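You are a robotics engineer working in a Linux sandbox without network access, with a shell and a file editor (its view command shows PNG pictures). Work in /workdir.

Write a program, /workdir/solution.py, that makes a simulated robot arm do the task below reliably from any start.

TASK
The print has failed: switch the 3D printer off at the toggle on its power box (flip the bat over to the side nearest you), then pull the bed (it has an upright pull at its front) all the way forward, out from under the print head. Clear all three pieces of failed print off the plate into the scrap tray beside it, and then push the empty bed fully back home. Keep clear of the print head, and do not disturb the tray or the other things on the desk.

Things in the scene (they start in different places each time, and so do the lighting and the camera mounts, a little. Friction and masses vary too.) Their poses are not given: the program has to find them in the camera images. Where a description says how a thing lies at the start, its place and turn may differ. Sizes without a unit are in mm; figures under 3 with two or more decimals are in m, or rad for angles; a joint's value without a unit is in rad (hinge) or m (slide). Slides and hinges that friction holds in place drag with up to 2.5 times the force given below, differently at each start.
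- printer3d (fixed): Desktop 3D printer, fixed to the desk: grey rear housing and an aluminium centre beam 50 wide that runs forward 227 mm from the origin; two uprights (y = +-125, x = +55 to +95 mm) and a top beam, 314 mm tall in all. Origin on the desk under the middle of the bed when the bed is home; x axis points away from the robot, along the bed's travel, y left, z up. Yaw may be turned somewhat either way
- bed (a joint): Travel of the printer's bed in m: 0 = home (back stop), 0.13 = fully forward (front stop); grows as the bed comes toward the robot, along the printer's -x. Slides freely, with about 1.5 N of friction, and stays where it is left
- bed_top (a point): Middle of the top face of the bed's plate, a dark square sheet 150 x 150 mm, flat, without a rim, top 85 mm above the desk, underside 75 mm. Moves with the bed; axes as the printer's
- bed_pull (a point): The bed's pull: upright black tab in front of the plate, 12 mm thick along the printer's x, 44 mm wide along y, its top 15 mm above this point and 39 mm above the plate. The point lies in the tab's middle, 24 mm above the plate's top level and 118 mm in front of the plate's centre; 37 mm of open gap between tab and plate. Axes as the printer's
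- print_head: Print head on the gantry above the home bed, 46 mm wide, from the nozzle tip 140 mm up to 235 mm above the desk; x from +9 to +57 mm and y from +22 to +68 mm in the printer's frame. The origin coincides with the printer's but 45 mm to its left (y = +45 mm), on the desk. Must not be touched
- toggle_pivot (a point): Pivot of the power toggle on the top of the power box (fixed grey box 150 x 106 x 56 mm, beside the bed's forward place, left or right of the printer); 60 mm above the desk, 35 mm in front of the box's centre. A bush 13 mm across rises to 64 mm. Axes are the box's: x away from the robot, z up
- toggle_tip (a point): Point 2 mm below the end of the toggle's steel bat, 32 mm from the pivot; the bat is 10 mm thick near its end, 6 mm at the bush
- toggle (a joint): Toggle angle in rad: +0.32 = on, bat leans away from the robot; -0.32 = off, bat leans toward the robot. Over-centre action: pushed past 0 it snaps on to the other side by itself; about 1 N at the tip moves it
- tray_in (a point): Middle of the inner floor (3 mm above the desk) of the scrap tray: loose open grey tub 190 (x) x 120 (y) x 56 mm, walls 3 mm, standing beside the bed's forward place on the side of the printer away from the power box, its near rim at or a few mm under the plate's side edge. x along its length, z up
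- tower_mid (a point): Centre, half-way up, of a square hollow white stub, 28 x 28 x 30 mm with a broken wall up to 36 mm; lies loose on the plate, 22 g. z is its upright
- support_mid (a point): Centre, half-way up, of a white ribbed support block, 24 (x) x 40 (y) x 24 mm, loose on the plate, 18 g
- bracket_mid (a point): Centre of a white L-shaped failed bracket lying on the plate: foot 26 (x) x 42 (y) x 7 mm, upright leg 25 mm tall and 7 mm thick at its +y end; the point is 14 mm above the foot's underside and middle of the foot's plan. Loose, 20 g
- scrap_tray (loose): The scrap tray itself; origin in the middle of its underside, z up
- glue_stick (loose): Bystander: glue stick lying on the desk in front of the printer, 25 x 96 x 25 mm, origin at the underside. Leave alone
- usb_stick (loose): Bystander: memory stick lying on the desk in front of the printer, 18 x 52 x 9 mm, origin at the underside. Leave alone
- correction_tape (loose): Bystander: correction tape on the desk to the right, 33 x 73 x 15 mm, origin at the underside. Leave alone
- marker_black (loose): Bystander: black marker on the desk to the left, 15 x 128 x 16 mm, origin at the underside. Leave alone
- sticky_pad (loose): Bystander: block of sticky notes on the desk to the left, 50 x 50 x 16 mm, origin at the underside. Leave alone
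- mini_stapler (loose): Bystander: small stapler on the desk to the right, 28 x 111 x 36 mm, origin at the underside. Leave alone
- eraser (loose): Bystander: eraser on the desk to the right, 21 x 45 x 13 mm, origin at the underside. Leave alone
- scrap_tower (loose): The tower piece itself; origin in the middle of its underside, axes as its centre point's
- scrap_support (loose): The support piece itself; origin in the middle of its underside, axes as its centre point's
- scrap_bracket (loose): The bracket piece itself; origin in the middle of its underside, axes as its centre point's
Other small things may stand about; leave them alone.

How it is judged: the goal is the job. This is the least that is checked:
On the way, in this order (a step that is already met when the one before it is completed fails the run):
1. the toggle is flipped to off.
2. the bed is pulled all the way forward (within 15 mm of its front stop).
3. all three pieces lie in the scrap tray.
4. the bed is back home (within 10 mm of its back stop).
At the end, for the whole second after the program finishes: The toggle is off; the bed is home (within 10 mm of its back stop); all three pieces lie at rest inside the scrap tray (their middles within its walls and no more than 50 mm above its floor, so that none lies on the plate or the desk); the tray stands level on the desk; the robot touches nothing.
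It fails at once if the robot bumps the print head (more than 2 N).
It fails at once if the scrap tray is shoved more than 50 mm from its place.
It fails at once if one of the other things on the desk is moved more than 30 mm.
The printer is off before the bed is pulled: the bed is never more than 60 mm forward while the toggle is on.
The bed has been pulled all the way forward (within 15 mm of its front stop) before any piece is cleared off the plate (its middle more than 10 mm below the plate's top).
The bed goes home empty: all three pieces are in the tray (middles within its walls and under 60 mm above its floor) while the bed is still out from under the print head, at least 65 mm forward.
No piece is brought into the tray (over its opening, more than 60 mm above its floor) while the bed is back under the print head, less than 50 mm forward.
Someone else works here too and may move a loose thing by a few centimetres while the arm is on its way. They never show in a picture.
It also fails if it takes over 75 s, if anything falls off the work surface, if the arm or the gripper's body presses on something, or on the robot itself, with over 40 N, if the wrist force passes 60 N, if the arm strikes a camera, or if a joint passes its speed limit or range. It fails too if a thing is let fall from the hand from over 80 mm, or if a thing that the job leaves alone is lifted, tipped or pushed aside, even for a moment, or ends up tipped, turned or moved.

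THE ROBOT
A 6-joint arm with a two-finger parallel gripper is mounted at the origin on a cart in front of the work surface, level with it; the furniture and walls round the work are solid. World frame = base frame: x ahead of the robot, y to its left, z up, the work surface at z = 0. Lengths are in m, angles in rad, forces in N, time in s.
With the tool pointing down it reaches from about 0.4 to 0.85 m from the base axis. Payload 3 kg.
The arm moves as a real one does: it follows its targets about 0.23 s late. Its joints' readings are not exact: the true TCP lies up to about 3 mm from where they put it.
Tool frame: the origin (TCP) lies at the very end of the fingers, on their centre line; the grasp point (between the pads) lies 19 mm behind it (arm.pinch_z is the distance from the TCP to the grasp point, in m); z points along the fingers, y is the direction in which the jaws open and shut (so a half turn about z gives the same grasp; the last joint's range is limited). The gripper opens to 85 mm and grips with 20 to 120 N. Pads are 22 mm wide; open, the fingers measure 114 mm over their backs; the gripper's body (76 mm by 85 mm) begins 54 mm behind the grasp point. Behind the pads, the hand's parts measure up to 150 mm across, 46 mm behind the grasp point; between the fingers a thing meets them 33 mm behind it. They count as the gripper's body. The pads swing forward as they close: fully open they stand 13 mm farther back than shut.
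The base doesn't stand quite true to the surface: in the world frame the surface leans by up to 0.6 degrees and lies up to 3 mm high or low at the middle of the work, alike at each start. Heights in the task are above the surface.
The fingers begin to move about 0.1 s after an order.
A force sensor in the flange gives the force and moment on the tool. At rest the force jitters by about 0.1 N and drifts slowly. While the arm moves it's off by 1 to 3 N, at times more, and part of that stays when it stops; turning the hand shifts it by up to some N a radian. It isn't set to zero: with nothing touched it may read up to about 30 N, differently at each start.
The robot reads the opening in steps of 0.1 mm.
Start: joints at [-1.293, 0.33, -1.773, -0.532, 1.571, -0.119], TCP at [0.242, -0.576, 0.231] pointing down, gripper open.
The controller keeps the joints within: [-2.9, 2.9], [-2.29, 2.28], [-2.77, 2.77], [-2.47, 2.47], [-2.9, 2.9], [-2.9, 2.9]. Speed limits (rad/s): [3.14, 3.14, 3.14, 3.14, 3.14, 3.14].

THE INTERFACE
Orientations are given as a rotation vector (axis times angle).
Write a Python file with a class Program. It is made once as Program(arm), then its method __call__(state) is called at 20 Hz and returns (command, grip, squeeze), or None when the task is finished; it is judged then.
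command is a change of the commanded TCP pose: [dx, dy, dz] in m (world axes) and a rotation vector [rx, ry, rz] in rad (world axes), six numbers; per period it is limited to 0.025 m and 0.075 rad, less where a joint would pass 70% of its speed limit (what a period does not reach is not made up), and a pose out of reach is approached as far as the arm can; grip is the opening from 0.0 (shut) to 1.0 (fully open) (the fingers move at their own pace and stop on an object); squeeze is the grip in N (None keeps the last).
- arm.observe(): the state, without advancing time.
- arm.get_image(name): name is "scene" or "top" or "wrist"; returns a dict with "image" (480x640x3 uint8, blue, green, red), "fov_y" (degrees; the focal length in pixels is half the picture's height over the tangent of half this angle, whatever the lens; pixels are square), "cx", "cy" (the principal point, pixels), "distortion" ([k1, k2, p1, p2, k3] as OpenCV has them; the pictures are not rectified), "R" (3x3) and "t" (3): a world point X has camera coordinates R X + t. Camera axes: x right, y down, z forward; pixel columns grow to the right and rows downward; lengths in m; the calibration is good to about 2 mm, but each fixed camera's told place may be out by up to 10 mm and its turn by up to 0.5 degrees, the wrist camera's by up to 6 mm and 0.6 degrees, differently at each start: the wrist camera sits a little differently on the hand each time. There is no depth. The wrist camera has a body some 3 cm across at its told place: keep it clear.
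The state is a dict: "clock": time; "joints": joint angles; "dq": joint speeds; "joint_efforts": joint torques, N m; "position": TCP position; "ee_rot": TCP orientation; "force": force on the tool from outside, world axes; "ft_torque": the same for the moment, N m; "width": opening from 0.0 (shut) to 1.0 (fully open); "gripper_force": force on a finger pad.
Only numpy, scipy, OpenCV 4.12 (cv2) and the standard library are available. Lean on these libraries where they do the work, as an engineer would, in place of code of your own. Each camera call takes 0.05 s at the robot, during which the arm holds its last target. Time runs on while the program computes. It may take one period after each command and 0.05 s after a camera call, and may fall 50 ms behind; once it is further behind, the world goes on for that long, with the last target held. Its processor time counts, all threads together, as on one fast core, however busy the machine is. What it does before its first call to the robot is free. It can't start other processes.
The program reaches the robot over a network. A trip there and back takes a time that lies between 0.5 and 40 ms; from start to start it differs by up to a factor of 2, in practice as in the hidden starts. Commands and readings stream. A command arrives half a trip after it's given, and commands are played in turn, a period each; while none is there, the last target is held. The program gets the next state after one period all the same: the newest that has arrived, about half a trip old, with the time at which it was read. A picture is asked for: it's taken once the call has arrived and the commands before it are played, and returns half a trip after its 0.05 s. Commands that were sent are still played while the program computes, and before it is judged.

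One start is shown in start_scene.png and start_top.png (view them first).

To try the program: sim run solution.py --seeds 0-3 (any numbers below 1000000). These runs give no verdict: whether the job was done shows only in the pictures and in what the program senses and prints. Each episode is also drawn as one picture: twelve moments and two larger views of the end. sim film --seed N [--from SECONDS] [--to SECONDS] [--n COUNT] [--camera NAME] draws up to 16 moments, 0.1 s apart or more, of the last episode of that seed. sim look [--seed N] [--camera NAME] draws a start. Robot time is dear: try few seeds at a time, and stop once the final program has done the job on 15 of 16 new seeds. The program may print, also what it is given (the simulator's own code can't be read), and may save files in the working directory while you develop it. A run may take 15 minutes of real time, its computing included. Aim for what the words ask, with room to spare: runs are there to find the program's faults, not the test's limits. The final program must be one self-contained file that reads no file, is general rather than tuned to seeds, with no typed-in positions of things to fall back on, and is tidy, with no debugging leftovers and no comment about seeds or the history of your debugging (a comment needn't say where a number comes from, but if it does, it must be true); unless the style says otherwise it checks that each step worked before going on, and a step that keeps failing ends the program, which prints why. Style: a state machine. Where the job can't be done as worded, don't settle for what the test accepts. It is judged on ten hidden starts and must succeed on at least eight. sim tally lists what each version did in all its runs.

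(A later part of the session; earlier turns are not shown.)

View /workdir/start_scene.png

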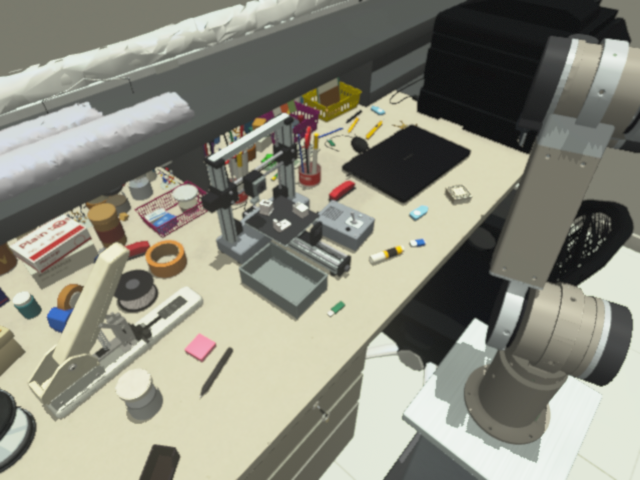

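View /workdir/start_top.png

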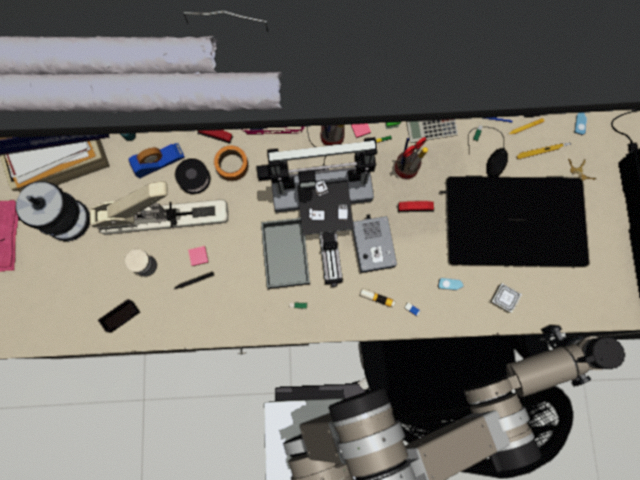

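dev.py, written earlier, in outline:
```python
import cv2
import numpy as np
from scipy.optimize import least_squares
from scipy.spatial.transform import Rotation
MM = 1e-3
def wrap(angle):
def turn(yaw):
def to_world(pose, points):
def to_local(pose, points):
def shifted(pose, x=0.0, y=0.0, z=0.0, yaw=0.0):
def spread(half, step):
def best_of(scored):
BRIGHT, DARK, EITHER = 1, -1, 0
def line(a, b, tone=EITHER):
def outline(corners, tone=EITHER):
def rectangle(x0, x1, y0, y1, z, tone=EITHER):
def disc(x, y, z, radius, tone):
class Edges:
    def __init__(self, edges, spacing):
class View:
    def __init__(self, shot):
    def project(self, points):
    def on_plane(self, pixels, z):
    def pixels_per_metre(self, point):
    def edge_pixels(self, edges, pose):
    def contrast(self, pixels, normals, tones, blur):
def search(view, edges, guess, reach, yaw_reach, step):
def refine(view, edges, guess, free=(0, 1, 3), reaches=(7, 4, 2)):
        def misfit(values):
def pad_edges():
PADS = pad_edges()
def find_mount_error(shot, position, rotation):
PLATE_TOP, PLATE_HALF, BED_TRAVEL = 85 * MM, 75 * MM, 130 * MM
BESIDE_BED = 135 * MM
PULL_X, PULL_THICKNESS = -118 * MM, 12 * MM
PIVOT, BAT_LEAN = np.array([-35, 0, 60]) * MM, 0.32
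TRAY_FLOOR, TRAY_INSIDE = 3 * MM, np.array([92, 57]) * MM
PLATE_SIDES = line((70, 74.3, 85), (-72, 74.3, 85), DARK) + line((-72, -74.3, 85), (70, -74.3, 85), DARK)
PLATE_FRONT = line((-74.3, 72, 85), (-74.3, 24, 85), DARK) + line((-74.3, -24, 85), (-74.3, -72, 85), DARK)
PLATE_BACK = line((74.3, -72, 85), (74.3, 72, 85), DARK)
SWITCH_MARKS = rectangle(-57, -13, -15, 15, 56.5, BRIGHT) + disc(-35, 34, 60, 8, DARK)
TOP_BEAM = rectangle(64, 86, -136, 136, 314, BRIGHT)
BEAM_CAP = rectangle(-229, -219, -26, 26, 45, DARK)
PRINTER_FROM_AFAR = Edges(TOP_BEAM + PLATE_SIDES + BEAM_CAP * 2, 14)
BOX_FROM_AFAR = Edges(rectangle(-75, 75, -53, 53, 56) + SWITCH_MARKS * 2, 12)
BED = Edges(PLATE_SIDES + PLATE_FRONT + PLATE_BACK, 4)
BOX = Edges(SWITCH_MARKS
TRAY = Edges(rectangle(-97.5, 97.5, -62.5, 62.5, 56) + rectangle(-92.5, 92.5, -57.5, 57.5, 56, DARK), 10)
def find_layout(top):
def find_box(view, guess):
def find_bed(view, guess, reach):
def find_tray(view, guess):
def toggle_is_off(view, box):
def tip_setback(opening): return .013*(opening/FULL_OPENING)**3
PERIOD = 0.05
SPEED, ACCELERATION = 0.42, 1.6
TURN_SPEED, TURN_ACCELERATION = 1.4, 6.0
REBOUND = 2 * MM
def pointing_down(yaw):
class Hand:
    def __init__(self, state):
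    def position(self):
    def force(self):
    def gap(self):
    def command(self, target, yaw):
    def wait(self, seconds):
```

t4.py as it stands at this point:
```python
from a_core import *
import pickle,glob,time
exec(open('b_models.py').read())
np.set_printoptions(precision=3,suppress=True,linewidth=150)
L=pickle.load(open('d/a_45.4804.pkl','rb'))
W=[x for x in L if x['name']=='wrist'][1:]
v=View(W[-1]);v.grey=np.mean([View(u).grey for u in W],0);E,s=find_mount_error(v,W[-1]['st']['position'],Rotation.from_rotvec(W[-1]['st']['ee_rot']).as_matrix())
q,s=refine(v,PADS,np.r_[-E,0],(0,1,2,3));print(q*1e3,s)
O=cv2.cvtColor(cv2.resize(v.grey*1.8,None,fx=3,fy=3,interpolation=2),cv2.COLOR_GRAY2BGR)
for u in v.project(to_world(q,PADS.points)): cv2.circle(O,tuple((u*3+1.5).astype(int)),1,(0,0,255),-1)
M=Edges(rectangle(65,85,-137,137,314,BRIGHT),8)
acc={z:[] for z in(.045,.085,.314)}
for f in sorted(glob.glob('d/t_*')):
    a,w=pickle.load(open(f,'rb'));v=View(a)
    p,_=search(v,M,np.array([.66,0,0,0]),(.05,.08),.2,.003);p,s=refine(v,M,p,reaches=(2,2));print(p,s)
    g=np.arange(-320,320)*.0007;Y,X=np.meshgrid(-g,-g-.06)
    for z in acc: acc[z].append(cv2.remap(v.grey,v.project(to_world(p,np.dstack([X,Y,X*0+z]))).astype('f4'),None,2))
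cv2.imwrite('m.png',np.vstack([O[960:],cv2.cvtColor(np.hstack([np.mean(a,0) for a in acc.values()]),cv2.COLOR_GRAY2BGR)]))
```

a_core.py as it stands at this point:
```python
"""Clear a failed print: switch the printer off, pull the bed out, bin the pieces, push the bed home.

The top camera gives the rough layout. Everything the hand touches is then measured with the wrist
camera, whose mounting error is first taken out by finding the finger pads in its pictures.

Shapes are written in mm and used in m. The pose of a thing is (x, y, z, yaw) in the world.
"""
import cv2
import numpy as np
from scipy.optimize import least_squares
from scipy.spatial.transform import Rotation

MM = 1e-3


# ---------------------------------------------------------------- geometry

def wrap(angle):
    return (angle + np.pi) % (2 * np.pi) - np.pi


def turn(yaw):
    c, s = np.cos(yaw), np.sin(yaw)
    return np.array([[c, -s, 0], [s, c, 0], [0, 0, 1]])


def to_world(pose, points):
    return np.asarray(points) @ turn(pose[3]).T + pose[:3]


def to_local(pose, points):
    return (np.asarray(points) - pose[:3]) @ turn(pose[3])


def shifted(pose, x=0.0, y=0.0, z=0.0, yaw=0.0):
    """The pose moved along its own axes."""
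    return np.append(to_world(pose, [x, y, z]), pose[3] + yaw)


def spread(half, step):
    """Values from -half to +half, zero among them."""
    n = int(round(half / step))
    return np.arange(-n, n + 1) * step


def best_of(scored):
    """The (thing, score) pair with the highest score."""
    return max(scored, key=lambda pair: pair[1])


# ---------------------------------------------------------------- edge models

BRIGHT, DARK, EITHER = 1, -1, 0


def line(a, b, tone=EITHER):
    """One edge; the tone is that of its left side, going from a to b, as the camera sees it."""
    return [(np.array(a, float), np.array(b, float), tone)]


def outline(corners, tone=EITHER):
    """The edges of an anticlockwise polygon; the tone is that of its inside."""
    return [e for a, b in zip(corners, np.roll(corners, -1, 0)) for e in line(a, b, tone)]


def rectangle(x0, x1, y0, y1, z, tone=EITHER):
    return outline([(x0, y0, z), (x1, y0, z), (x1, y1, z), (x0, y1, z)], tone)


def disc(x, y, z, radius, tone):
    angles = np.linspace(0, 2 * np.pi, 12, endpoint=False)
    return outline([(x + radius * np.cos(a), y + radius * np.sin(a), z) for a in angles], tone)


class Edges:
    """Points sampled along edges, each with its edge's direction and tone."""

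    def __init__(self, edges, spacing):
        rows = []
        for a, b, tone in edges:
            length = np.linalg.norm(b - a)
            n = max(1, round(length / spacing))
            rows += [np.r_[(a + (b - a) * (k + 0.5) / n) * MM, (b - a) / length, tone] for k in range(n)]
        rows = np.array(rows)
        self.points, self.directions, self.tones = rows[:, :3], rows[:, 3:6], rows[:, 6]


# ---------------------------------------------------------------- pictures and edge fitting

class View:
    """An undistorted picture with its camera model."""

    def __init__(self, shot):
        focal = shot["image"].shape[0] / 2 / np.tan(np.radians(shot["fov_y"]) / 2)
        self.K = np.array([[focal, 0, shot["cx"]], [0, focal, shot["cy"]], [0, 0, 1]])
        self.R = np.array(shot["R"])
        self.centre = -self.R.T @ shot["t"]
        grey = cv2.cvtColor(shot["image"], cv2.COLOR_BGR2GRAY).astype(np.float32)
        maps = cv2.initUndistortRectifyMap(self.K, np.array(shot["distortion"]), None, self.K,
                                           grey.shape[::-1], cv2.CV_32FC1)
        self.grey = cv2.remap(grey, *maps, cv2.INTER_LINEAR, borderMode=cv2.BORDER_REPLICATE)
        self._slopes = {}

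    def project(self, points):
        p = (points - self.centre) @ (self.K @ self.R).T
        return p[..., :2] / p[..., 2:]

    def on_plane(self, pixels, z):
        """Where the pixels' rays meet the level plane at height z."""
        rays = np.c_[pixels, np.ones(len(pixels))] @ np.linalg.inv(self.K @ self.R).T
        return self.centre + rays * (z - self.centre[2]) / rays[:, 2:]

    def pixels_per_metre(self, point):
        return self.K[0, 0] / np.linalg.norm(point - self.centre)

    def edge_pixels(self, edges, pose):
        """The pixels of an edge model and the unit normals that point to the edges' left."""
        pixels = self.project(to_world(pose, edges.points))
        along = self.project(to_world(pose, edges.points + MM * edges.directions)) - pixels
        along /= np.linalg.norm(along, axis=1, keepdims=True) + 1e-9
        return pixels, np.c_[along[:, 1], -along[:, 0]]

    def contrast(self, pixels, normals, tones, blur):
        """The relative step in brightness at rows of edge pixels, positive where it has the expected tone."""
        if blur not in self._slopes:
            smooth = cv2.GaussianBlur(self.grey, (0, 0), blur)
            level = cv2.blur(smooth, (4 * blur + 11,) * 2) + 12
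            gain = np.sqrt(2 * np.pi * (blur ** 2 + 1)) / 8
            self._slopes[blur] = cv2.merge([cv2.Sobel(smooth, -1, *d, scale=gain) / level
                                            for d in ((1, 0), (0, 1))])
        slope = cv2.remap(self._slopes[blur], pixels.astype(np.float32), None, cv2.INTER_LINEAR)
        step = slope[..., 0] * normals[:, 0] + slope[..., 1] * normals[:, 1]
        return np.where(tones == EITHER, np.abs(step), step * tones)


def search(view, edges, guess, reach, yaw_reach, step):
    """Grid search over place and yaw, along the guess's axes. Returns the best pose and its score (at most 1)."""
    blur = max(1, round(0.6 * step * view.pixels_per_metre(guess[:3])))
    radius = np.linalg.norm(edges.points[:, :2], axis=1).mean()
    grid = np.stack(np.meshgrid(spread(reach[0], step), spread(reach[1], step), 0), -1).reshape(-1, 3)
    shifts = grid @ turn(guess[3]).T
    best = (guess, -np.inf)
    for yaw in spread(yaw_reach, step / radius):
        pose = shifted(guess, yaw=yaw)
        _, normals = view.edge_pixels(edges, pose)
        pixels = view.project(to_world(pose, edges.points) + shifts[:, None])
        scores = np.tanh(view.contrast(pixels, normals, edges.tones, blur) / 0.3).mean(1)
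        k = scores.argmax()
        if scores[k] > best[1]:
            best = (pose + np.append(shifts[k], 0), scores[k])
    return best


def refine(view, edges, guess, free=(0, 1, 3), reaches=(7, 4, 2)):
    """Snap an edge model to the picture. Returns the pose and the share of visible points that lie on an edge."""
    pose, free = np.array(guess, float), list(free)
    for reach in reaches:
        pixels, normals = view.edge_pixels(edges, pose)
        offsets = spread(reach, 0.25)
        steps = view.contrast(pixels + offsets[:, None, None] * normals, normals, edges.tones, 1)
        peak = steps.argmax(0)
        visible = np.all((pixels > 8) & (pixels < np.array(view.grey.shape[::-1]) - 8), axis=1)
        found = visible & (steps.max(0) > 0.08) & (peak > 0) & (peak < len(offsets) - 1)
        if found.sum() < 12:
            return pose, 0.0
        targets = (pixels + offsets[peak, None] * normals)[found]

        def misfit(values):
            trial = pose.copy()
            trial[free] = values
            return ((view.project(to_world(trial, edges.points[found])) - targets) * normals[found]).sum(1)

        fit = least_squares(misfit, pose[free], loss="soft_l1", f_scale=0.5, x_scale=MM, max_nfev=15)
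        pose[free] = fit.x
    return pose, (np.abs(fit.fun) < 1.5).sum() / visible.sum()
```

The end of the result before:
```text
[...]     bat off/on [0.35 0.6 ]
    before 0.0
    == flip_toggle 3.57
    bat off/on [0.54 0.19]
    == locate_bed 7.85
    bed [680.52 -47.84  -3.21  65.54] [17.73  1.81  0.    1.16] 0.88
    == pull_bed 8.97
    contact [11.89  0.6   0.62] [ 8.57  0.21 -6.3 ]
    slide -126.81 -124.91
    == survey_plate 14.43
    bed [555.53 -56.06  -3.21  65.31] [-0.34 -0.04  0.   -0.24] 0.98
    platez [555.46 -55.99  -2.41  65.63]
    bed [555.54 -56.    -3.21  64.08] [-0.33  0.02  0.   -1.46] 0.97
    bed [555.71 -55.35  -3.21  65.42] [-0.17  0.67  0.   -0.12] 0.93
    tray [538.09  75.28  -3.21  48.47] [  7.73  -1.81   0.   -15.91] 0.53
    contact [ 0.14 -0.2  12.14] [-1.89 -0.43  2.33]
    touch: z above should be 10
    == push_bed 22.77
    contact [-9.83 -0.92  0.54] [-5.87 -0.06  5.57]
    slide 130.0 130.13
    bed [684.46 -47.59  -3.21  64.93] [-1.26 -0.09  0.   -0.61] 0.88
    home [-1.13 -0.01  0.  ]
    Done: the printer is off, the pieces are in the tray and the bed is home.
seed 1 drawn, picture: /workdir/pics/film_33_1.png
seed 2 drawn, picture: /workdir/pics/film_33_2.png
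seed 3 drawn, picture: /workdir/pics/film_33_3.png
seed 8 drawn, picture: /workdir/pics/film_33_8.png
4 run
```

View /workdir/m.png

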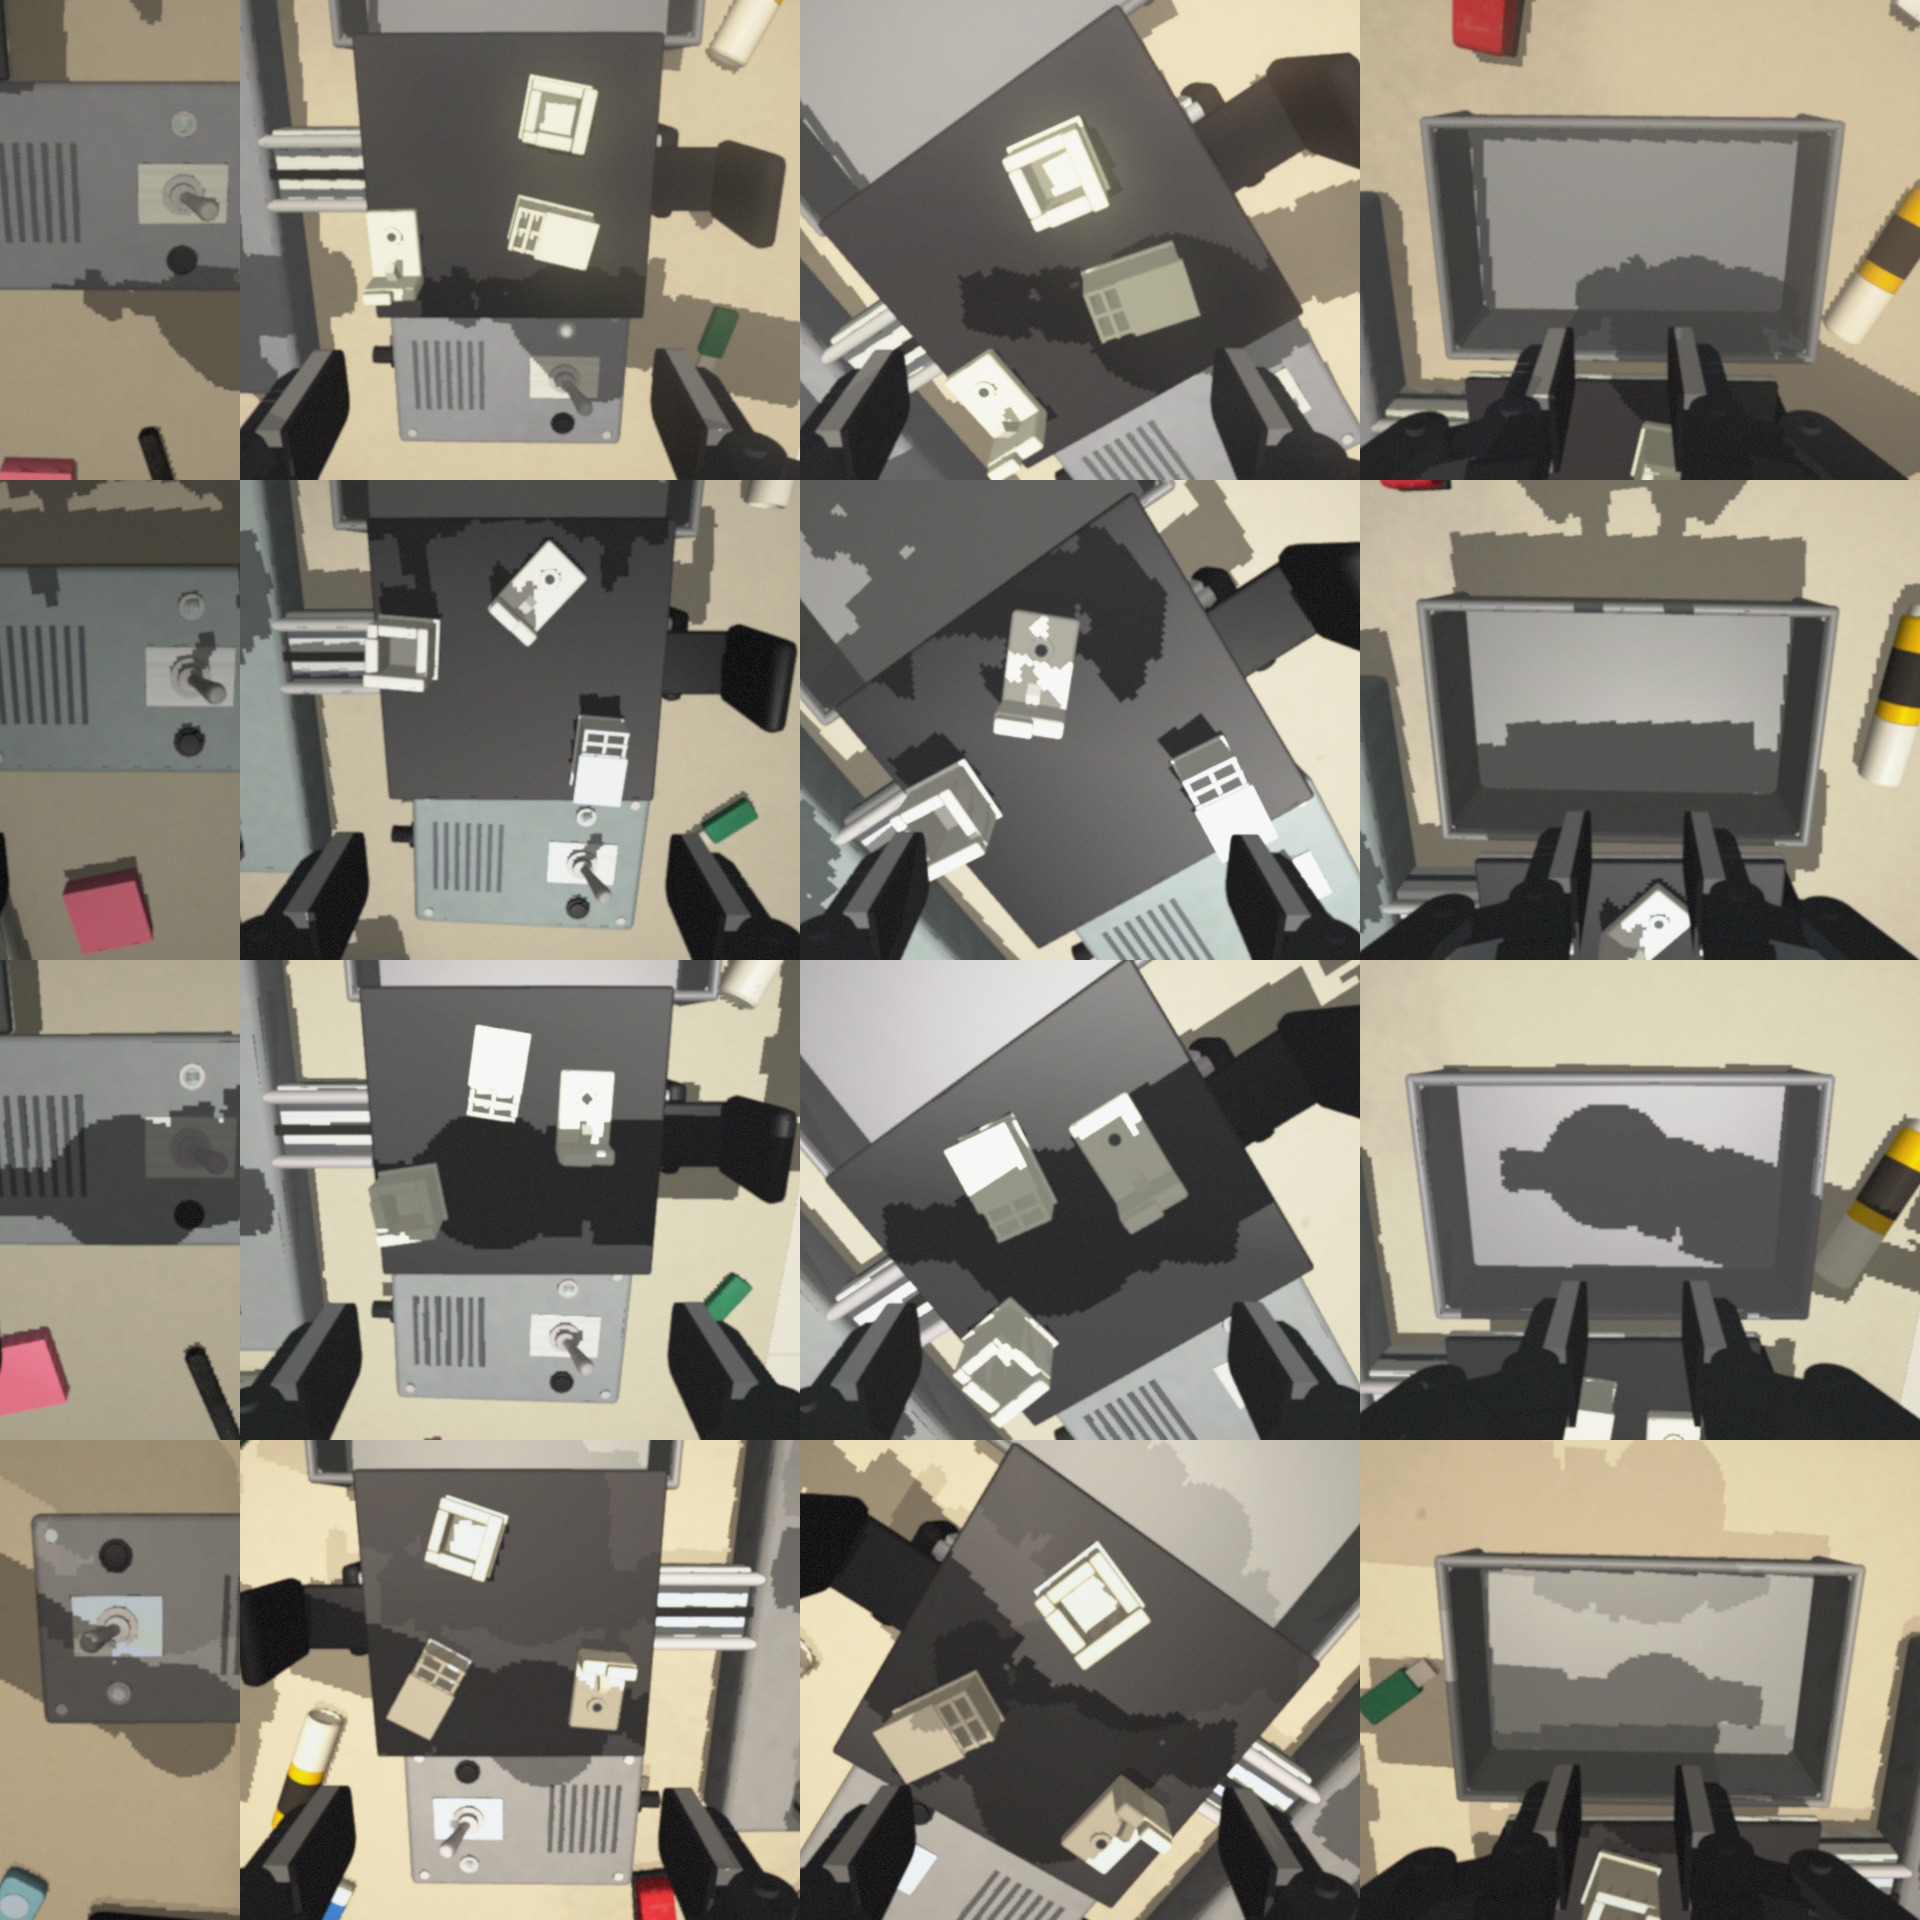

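```bash
cd /workdir; python3 - <<'E'
s=open('b_models.py').read()
s=s.replace('-13.3)','-14.6)').replace('-17)','-18.3)')
open('b_models.py','w').write(s)
s=open('a_core.py').read()
s=s.replace("import cv2\n","from copy import copy\nfrom dataclasses import dataclass\nfrom itertools import product\n\nimport cv2\n",1)
s=s.replace('''rows[:, 3:6], rows[:, 6]
''','''rows[:, 3:6], rows[:, 6]

    def subset(self, keep, tones):
        part = copy(self)
        part.points, part.directions, part.tones = self.points[keep], self.directions[keep], tones[keep]
        return part
''')
open('a_core.py','w').write(s)
E
cat > c_pieces.py <<'E'


# ---------------------------------------------------------------- the pieces

class Shape:
    """A piece: blocks (x0, x1, y0, y1, height) that stand on the plate, the first being its footprint,
    the dark marks on its top, and its grips (y of the place, jaw direction, width, fingertip height)."""

    def __init__(self, name, blocks, marks, grips):
        self.name = name
        self.half = np.array([blocks[0][1], blocks[0][3]]) * MM
        self.height = max(block[4] for block in blocks) * MM
        self.corners = np.array([list(product(b[:2], b[2:4], (0, b[4]))) for b in blocks]) * MM
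        edges = []
        for *plan, height in blocks:
            edges += rectangle(*plan, 0) + rectangle(*plan, height)
            edges += [e for x, y in product(plan[:2], plan[2:]) for e in line((x, y, 0), (x, y, height))]
        self.edges = Edges(edges, 3)
        self.marks = Edges(marks, 3)
        self.grips = [(y * MM, direction, width * MM, tips * MM) for y, direction, width, tips in grips]


ALONG_X, ALONG_Y = 0.0, np.pi / 2
SHAPES = [
    Shape("tower", [(-14.5, 14.5, -14.5, 14.5, 32)], rectangle(-9, 9, -9, 9, 31, DARK),
          [(0, ALONG_X, 28, 8), (0, ALONG_Y, 28, 8)]),
    Shape("support", [(-12, 12, -20, 20, 2), (-11, 11, -20, 20, 22), (-12, 12, -6, 20, 24)],
          [e for x, y in product((-9.5, 1), (-18.5, -12)) for e in rectangle(x, x + 8.5, y, y + 5, 22, DARK)],
          [(0, ALONG_X, 24, 6), (8, ALONG_X, 24, 6), (-8, ALONG_X, 24, 6), (0, ALONG_Y, 40, 6)]),
    Shape("bracket", [(-13, 13, -21, 21, 7), (-13, 13, 14, 21, 26)], disc(0, -7, 7, 2.6, DARK),
          [(9, ALONG_X, 26, 3), (0, ALONG_Y, 42, 3)]),
]


@dataclass(eq=False)
class Piece:
    shape: Shape
    pose: np.ndarray


class PlateMap:
    """A wrist picture laid flat on the plate, one cell a mm: +1 for a piece, -1 for bare plate, 0 for unseen."""

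    HALF = 140
    FINGERS = (np.s_[325:, :185], np.s_[325:, 440:])

    def __init__(self, view, bed):
        self.view, self.plate = view, shifted(bed, z=PLATE_TOP)
        x, y = np.meshgrid(*[spread(self.HALF, 1)] * 2)
        pixels = view.project(to_world(self.plate, np.dstack([x, y, 0 * x]) * MM)).astype(np.float32)
        in_sight = np.ones(view.grey.shape, np.uint8)
        for finger in self.FINGERS:
            in_sight[finger] = 0
        self.seen = (np.maximum(abs(x), abs(y)) <= 72) & (cv2.remap(in_sight, pixels, None, cv2.INTER_NEAREST) > 0)

        # A piece in shadow is hardly brighter than the plate in the light, but it is greener.
        colour = cv2.remap(view.colour, pixels, None, cv2.INTER_LINEAR).astype(np.float32)
        blue, green, red = cv2.split(colour)
        whiteness = (green + 4 * cv2.blur(green - (blue + red) / 2, (3, 3))) * self.seen
        beyond = np.where(self.seen, whiteness, np.float32(255))
        ground = cv2.morphologyEx(cv2.medianBlur(beyond, 5)[self.HALF - 72:self.HALF + 73, self.HALF - 72:self.HALF + 73],
                                  cv2.MORPH_OPEN, np.ones((55, 55), np.uint8))
        ground = np.pad(ground, self.HALF - 72)
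        lit_plate = np.percentile(ground[self.seen], 80)
        level = np.maximum(1.3 * np.maximum(ground, lit_plate), 0.36 * np.percentile(whiteness[self.seen], 99))
        white = (whiteness > level).astype(np.uint8)
        for operation in (cv2.MORPH_CLOSE, cv2.MORPH_OPEN):
            white = cv2.morphologyEx(white, operation, np.ones((3, 3), np.uint8))
        self.whiteness, self.level = whiteness, level
        self.cells = (2 * white.astype(np.float32) - 1) * self.seen

    def to_cells(self, points):
        """The cells in which points above the plate appear."""
        eye, points = to_local(self.plate, self.view.centre), to_local(self.plate, points)
        return (eye + (points - eye) * eye[2] / (eye[2] - points[..., 2:]))[..., :2] / MM + self.HALF

    def hulls(self, piece):
        blocks = self.to_cells(to_world(piece.pose, piece.shape.corners)).astype(np.float32)
        return [cv2.convexHull(block) for block in blocks]

    def silhouette(self, piece):
        mask = np.zeros(self.cells.shape, np.uint8)
        for hull in self.hulls(piece):
            cv2.fillConvexPoly(mask, np.int32(16 * hull), 1, shift=4)
        return mask

    def template(self, piece):
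        """+1 on the piece and -1 in a thin ring round it."""
        mask = self.silhouette(piece)
        return 2 * mask.astype(np.float32) - cv2.dilate(mask, np.ones((7, 7), np.uint8))

    def slide(self, piece, reach=14):
        """The piece shifted to where it matches best, and that match in cells."""
        template = self.template(piece)
        x, y, w, h = cv2.boundingRect(np.uint8(template != 0))
        around = cv2.getRectSubPix(self.cells, (w + 2 * reach, h + 2 * reach), (x + (w - 1) / 2, y + (h - 1) / 2))
        _, match, _, at = cv2.minMaxLoc(cv2.matchTemplate(around, template[y:y + h, x:x + w], cv2.TM_CCORR))
        shift = turn(self.plate[3])[:, :2] @ (np.array(at) - reach) * MM
        return Piece(piece.shape, piece.pose + np.append(shift, 0)), match

    def rim(self, piece):
        """Those of the piece's edges that stand out against the plate."""
        edges, hulls = piece.shape.edges, self.hulls(piece)
        cells = self.to_cells(to_world(piece.pose, edges.points))
        along = self.to_cells(to_world(piece.pose, edges.points + MM * edges.directions)) - cells
        length = np.linalg.norm(along, axis=1, keepdims=True)
        left = 0.2 * along[:, ::-1] * [-1, 1] / (length + 1e-9)
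        on_left, on_right = (np.array([any(cv2.pointPolygonTest(hull, p, False) > 0 for hull in hulls)
                                       for p in side.tolist()]) for side in (cells + left, cells - left))
        column, row = np.clip(cells.round().astype(int), 0, 2 * self.HALF).T
        keep = (on_left != on_right) & self.seen[row, column] & (length[:, 0] > 0.15)
        return edges.subset(keep, np.where(on_left, BRIGHT, DARK))

    def snap(self, piece):
        """The piece fitted to the picture's edges, and how well its outline, area and marks agree (at most 1)."""
        rim = self.rim(piece)
        if len(rim.points) < 15:
            return piece, 0.0
        pose, share = refine(self.view, rim, piece.pose, reaches=(6, 3))
        piece = Piece(piece.shape, pose)
        template = self.template(piece) * self.seen
        area = (template * self.cells).sum() / max(np.abs(template).sum(), 1)
        _, marks = search(self.view, piece.shape.marks, pose, (MM, MM), 0, 0.5 * MM)
        piece.info = (area, share, marks)
        return piece, 0.6 * area + 0.2 * share + 0.2 * marks

    def unexplained(self, pieces):
        """Places, about one for each piece's worth, of white that these pieces do not account for."""
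        white = np.uint8(self.cells > 0)
        for piece in pieces:
            white[self.template(piece) != 0] = 0
        white = cv2.morphologyEx(white, cv2.MORPH_OPEN, np.ones((7, 7), np.uint8))
        count, labels, stats, _ = cv2.connectedComponentsWithStats(white)
        places = []
        for k in range(1, count):
            area = stats[k, cv2.CC_STAT_AREA]
            if area > 200:
                cells = np.argwhere(labels == k)[:, ::-1].astype(np.float32)
                places += list(cv2.kmeans(cells, min(4, 1 + int(area) // 1600), None,
                                          (cv2.TERM_CRITERIA_MAX_ITER, 10, 0), 2, cv2.KMEANS_PP_CENTERS)[2])
        return [(place - self.HALF) * MM for place in places]

    def find_pieces(self):
        fits = []
        for place, shape in product(self.unexplained([]), SHAPES):
            trials = [self.slide(Piece(shape, shifted(self.plate, *place, yaw=yaw)))
                      for yaw in np.linspace(0, 2 * np.pi, 24, endpoint=False)]
            first, _ = best_of(trials)
            turned_round, _ = best_of(t for t in trials if abs(wrap(t[0].pose[3] - first.pose[3])) > 2.5)
            fits += [self.snap(first), self.snap(turned_round)]
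        self.fits = fits
        pieces = []
        for piece, score in sorted(fits, key=lambda fit: -fit[1]):
            if score > GOOD_FIT and all(piece.shape is not other.shape
                                        and np.linalg.norm(piece.pose[:2] - other.pose[:2]) > 22 * MM
                                        for other in pieces):
                pieces.append(piece)
                DBG('piece', piece.shape.name, to_local(self.plate, piece.pose[:3])[:2] * 1e3, np.degrees(wrap(piece.pose[3] - self.plate[3])), score, piece.info,
                    'rivals', sorted(s for p, s in fits if p is not piece and np.linalg.norm(p.pose[:2] - piece.pose[:2]) < .02 and not p.shape is piece.shape is SHAPES[0])[-1:])
        return pieces


GOOD_FIT = 0.5
FULL_OPENING=.085;SQUEEZE=25;CAMERA_OFFSET=.08
E
python3 - <<'E'
s=open('/workdir/a_core.py').read()
a=s.index('        grey = cv2.cvtColor');b=s.index('        self._slopes = {}')
s=s[:a]+'''        self.colour = cv2.undistort(shot["image"], self.K, np.array(shot["distortion"]))
        self.grey = cv2.cvtColor(self.colour, cv2.COLOR_BGR2GRAY).astype(np.float32)
'''+s[b:]
a=s.index('    def on_plane');b=s.index('    def pixels_per')
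open('/workdir/a_core.py','w').write(s[:a]+s[b:])
E
cat > t8.py <<'E'
from dev import *
import time
o=[]
for k,ii in (('575202',(6,7)),('537472',(7,8)),('562773',(7,8)),('555787',(7,8)),('567332',(7,8))):
  L,F=load(k)
  for i in ii:
    x=L[i];v=vw(x);b=find_bed(v,x['bed'],.012);t=time.process_time();m=PlateMap(v,b);P=m.find_pieces();print(k,i,round(time.process_time()-t,2),len(m.unexplained(P)))
    c=lambda a:cv2.cvtColor(cv2.resize(np.clip(a,0,255)[60:220,60:220].astype('u1'),(190,190)),cv2.COLOR_GRAY2BGR)
    r=[np.vstack([c(m.whiteness),c(m.cells*127+128)])]
    for j in range(3):
        if j>=len(P): r.append(np.zeros((380,256,3),'u1'));continue
        p=P[j];u0=v.project(to_world(p.pose,[0,0,.012]));s=1/v.pixels_per_metre(p.pose[:3])*4300
        O=cv2.warpAffine(v.colour,np.array([[s,0,128-s*u0[0]],[0,s,190-s*u0[1]]]),(256,380),flags=2)
        for e,col in((m.rim(p),(0,0,255)),(p.shape.marks,(255,0,0))):
            for u in v.project(to_world(p.pose,e.points)): cv2.circle(O,tuple(((u-u0)*s+[128,190]).round().astype(int)),1,col,-1)
        r.append(O)
    o.append(np.hstack(r))
cv2.imwrite('m.png',np.vstack([np.hstack(o[k:k+2]) for k in range(0,10,2)]))
E
cat a_core.py b_models.py c_pieces.py d_hand.py e_job.py f_dbg.py > dev.py; OMP_NUM_THREADS=1 python3 t8.py | grep -v ^bed
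```

View /workdir/m.png

```text
piece bracket [-39.4  -40.42] 7.03 0.91 [0.93 0.97 0.78] rivals [0.61]
piece support [-18.72  29.57] -62.11 0.86 [0.93 0.86 0.64] rivals [0.72]
piece tower [ 34.72 -29.53] -147.82 0.84 [0.91 0.82 0.62] rivals [0.62]
575202 6 0.26 0
piece support [-17.97  29.02] -62.26 0.79 [0.94 0.73 0.4 ] rivals [0.68]
piece tower [ 34.94 -30.33] 36.09 0.77 [0.92 0.63 0.46] rivals [0.49]
piece bracket [-37.65 -40.62] 10.22 0.77 [0.85 0.57 0.72] rivals [0.65]
575202 7 0.34 0
piece bracket [61.29 33.58] 2.18 0.9 [0.92 0.88 0.86] rivals [0.75]
piece support [-20.99  20.65] 76.17 0.86 [0.9  0.94 0.65] rivals [0.71]
piece tower [-22.06 -38.08] 77.48 0.85 [0.86 0.91 0.77] rivals [0.46]
537472 7 0.25 0
piece bracket [61.1  33.02] 1.7 0.9 [0.92 0.87 0.86] rivals [0.76]
piece support [-20.94  20.76] 76.27 0.85 [0.95 0.95 0.44] rivals [0.85]
piece tower [-23.05 -37.85] 79.05 0.7 [0.74 0.75 0.54] rivals [0.44]
537472 8 0.43 0
piece bracket [ -7.84 -39.91] -43.77 0.93 [0.95 0.88 0.92] rivals [0.71]
piece support [-40.77  45.19] -5.2 0.91 [0.91 0.91 0.9 ] rivals [0.7]
piece tower [ 56.56 -12.61] -5.28 0.83 [0.83 0.74 0.91] rivals [0.63]
562773 7 0.24 0
piece bracket [ -7.39 -39.56] -43.0 0.89 [0.9  0.84 0.94] rivals [0.65]
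piece tower [ 57.94 -12.51] 174.63 0.82 [0.91 0.75 0.62] rivals [0.55]
562773 8 0.18 0
piece bracket [-33.6 -14.5] -1.86 0.89 [0.88 0.94 0.88] rivals [0.68]
piece support [  8.63 -34.94] 171.32 0.86 [0.95 0.94 0.49] rivals [0.72]
piece tower [53.62 27.69] -171.29 0.71 [0.88 0.67 0.23] rivals [0.51]
555787 7 0.25 0
piece bracket [-33.26 -13.92] -1.81 0.9 [0.89 0.92 0.9 ] rivals [0.64]
piece tower [54.62 27.99] 8.22 0.82 [0.92 0.68 0.67] rivals [0.54]
piece support [  9.16 -34.49] 170.8 0.75 [0.93 0.81 0.17] rivals [0.63]
555787 8 0.25 0
piece support [-41.   -30.77] 150.32 0.94 [0.97 1.   0.78] rivals [0.67]
piece bracket [ 46.02 -34.83] -5.27 0.91 [0.9  0.92 0.94] rivals [0.59]
piece tower [-19.24  43.45] 71.97 0.87 [0.93 0.87 0.68] rivals [0.39]
567332 7 0.24 0
piece bracket [ 46.45 -35.09] -6.3 0.87 [0.85 0.84 0.94] rivals [0.44]
piece support [-40.55 -30.89] 150.39 0.86 [0.92 0.88 0.68] rivals [0.67]
piece tower [-18.72  43.69] 72.17 0.77 [0.89 0.48 0.71] rivals [0.6]
567332 8 0.25 0
```

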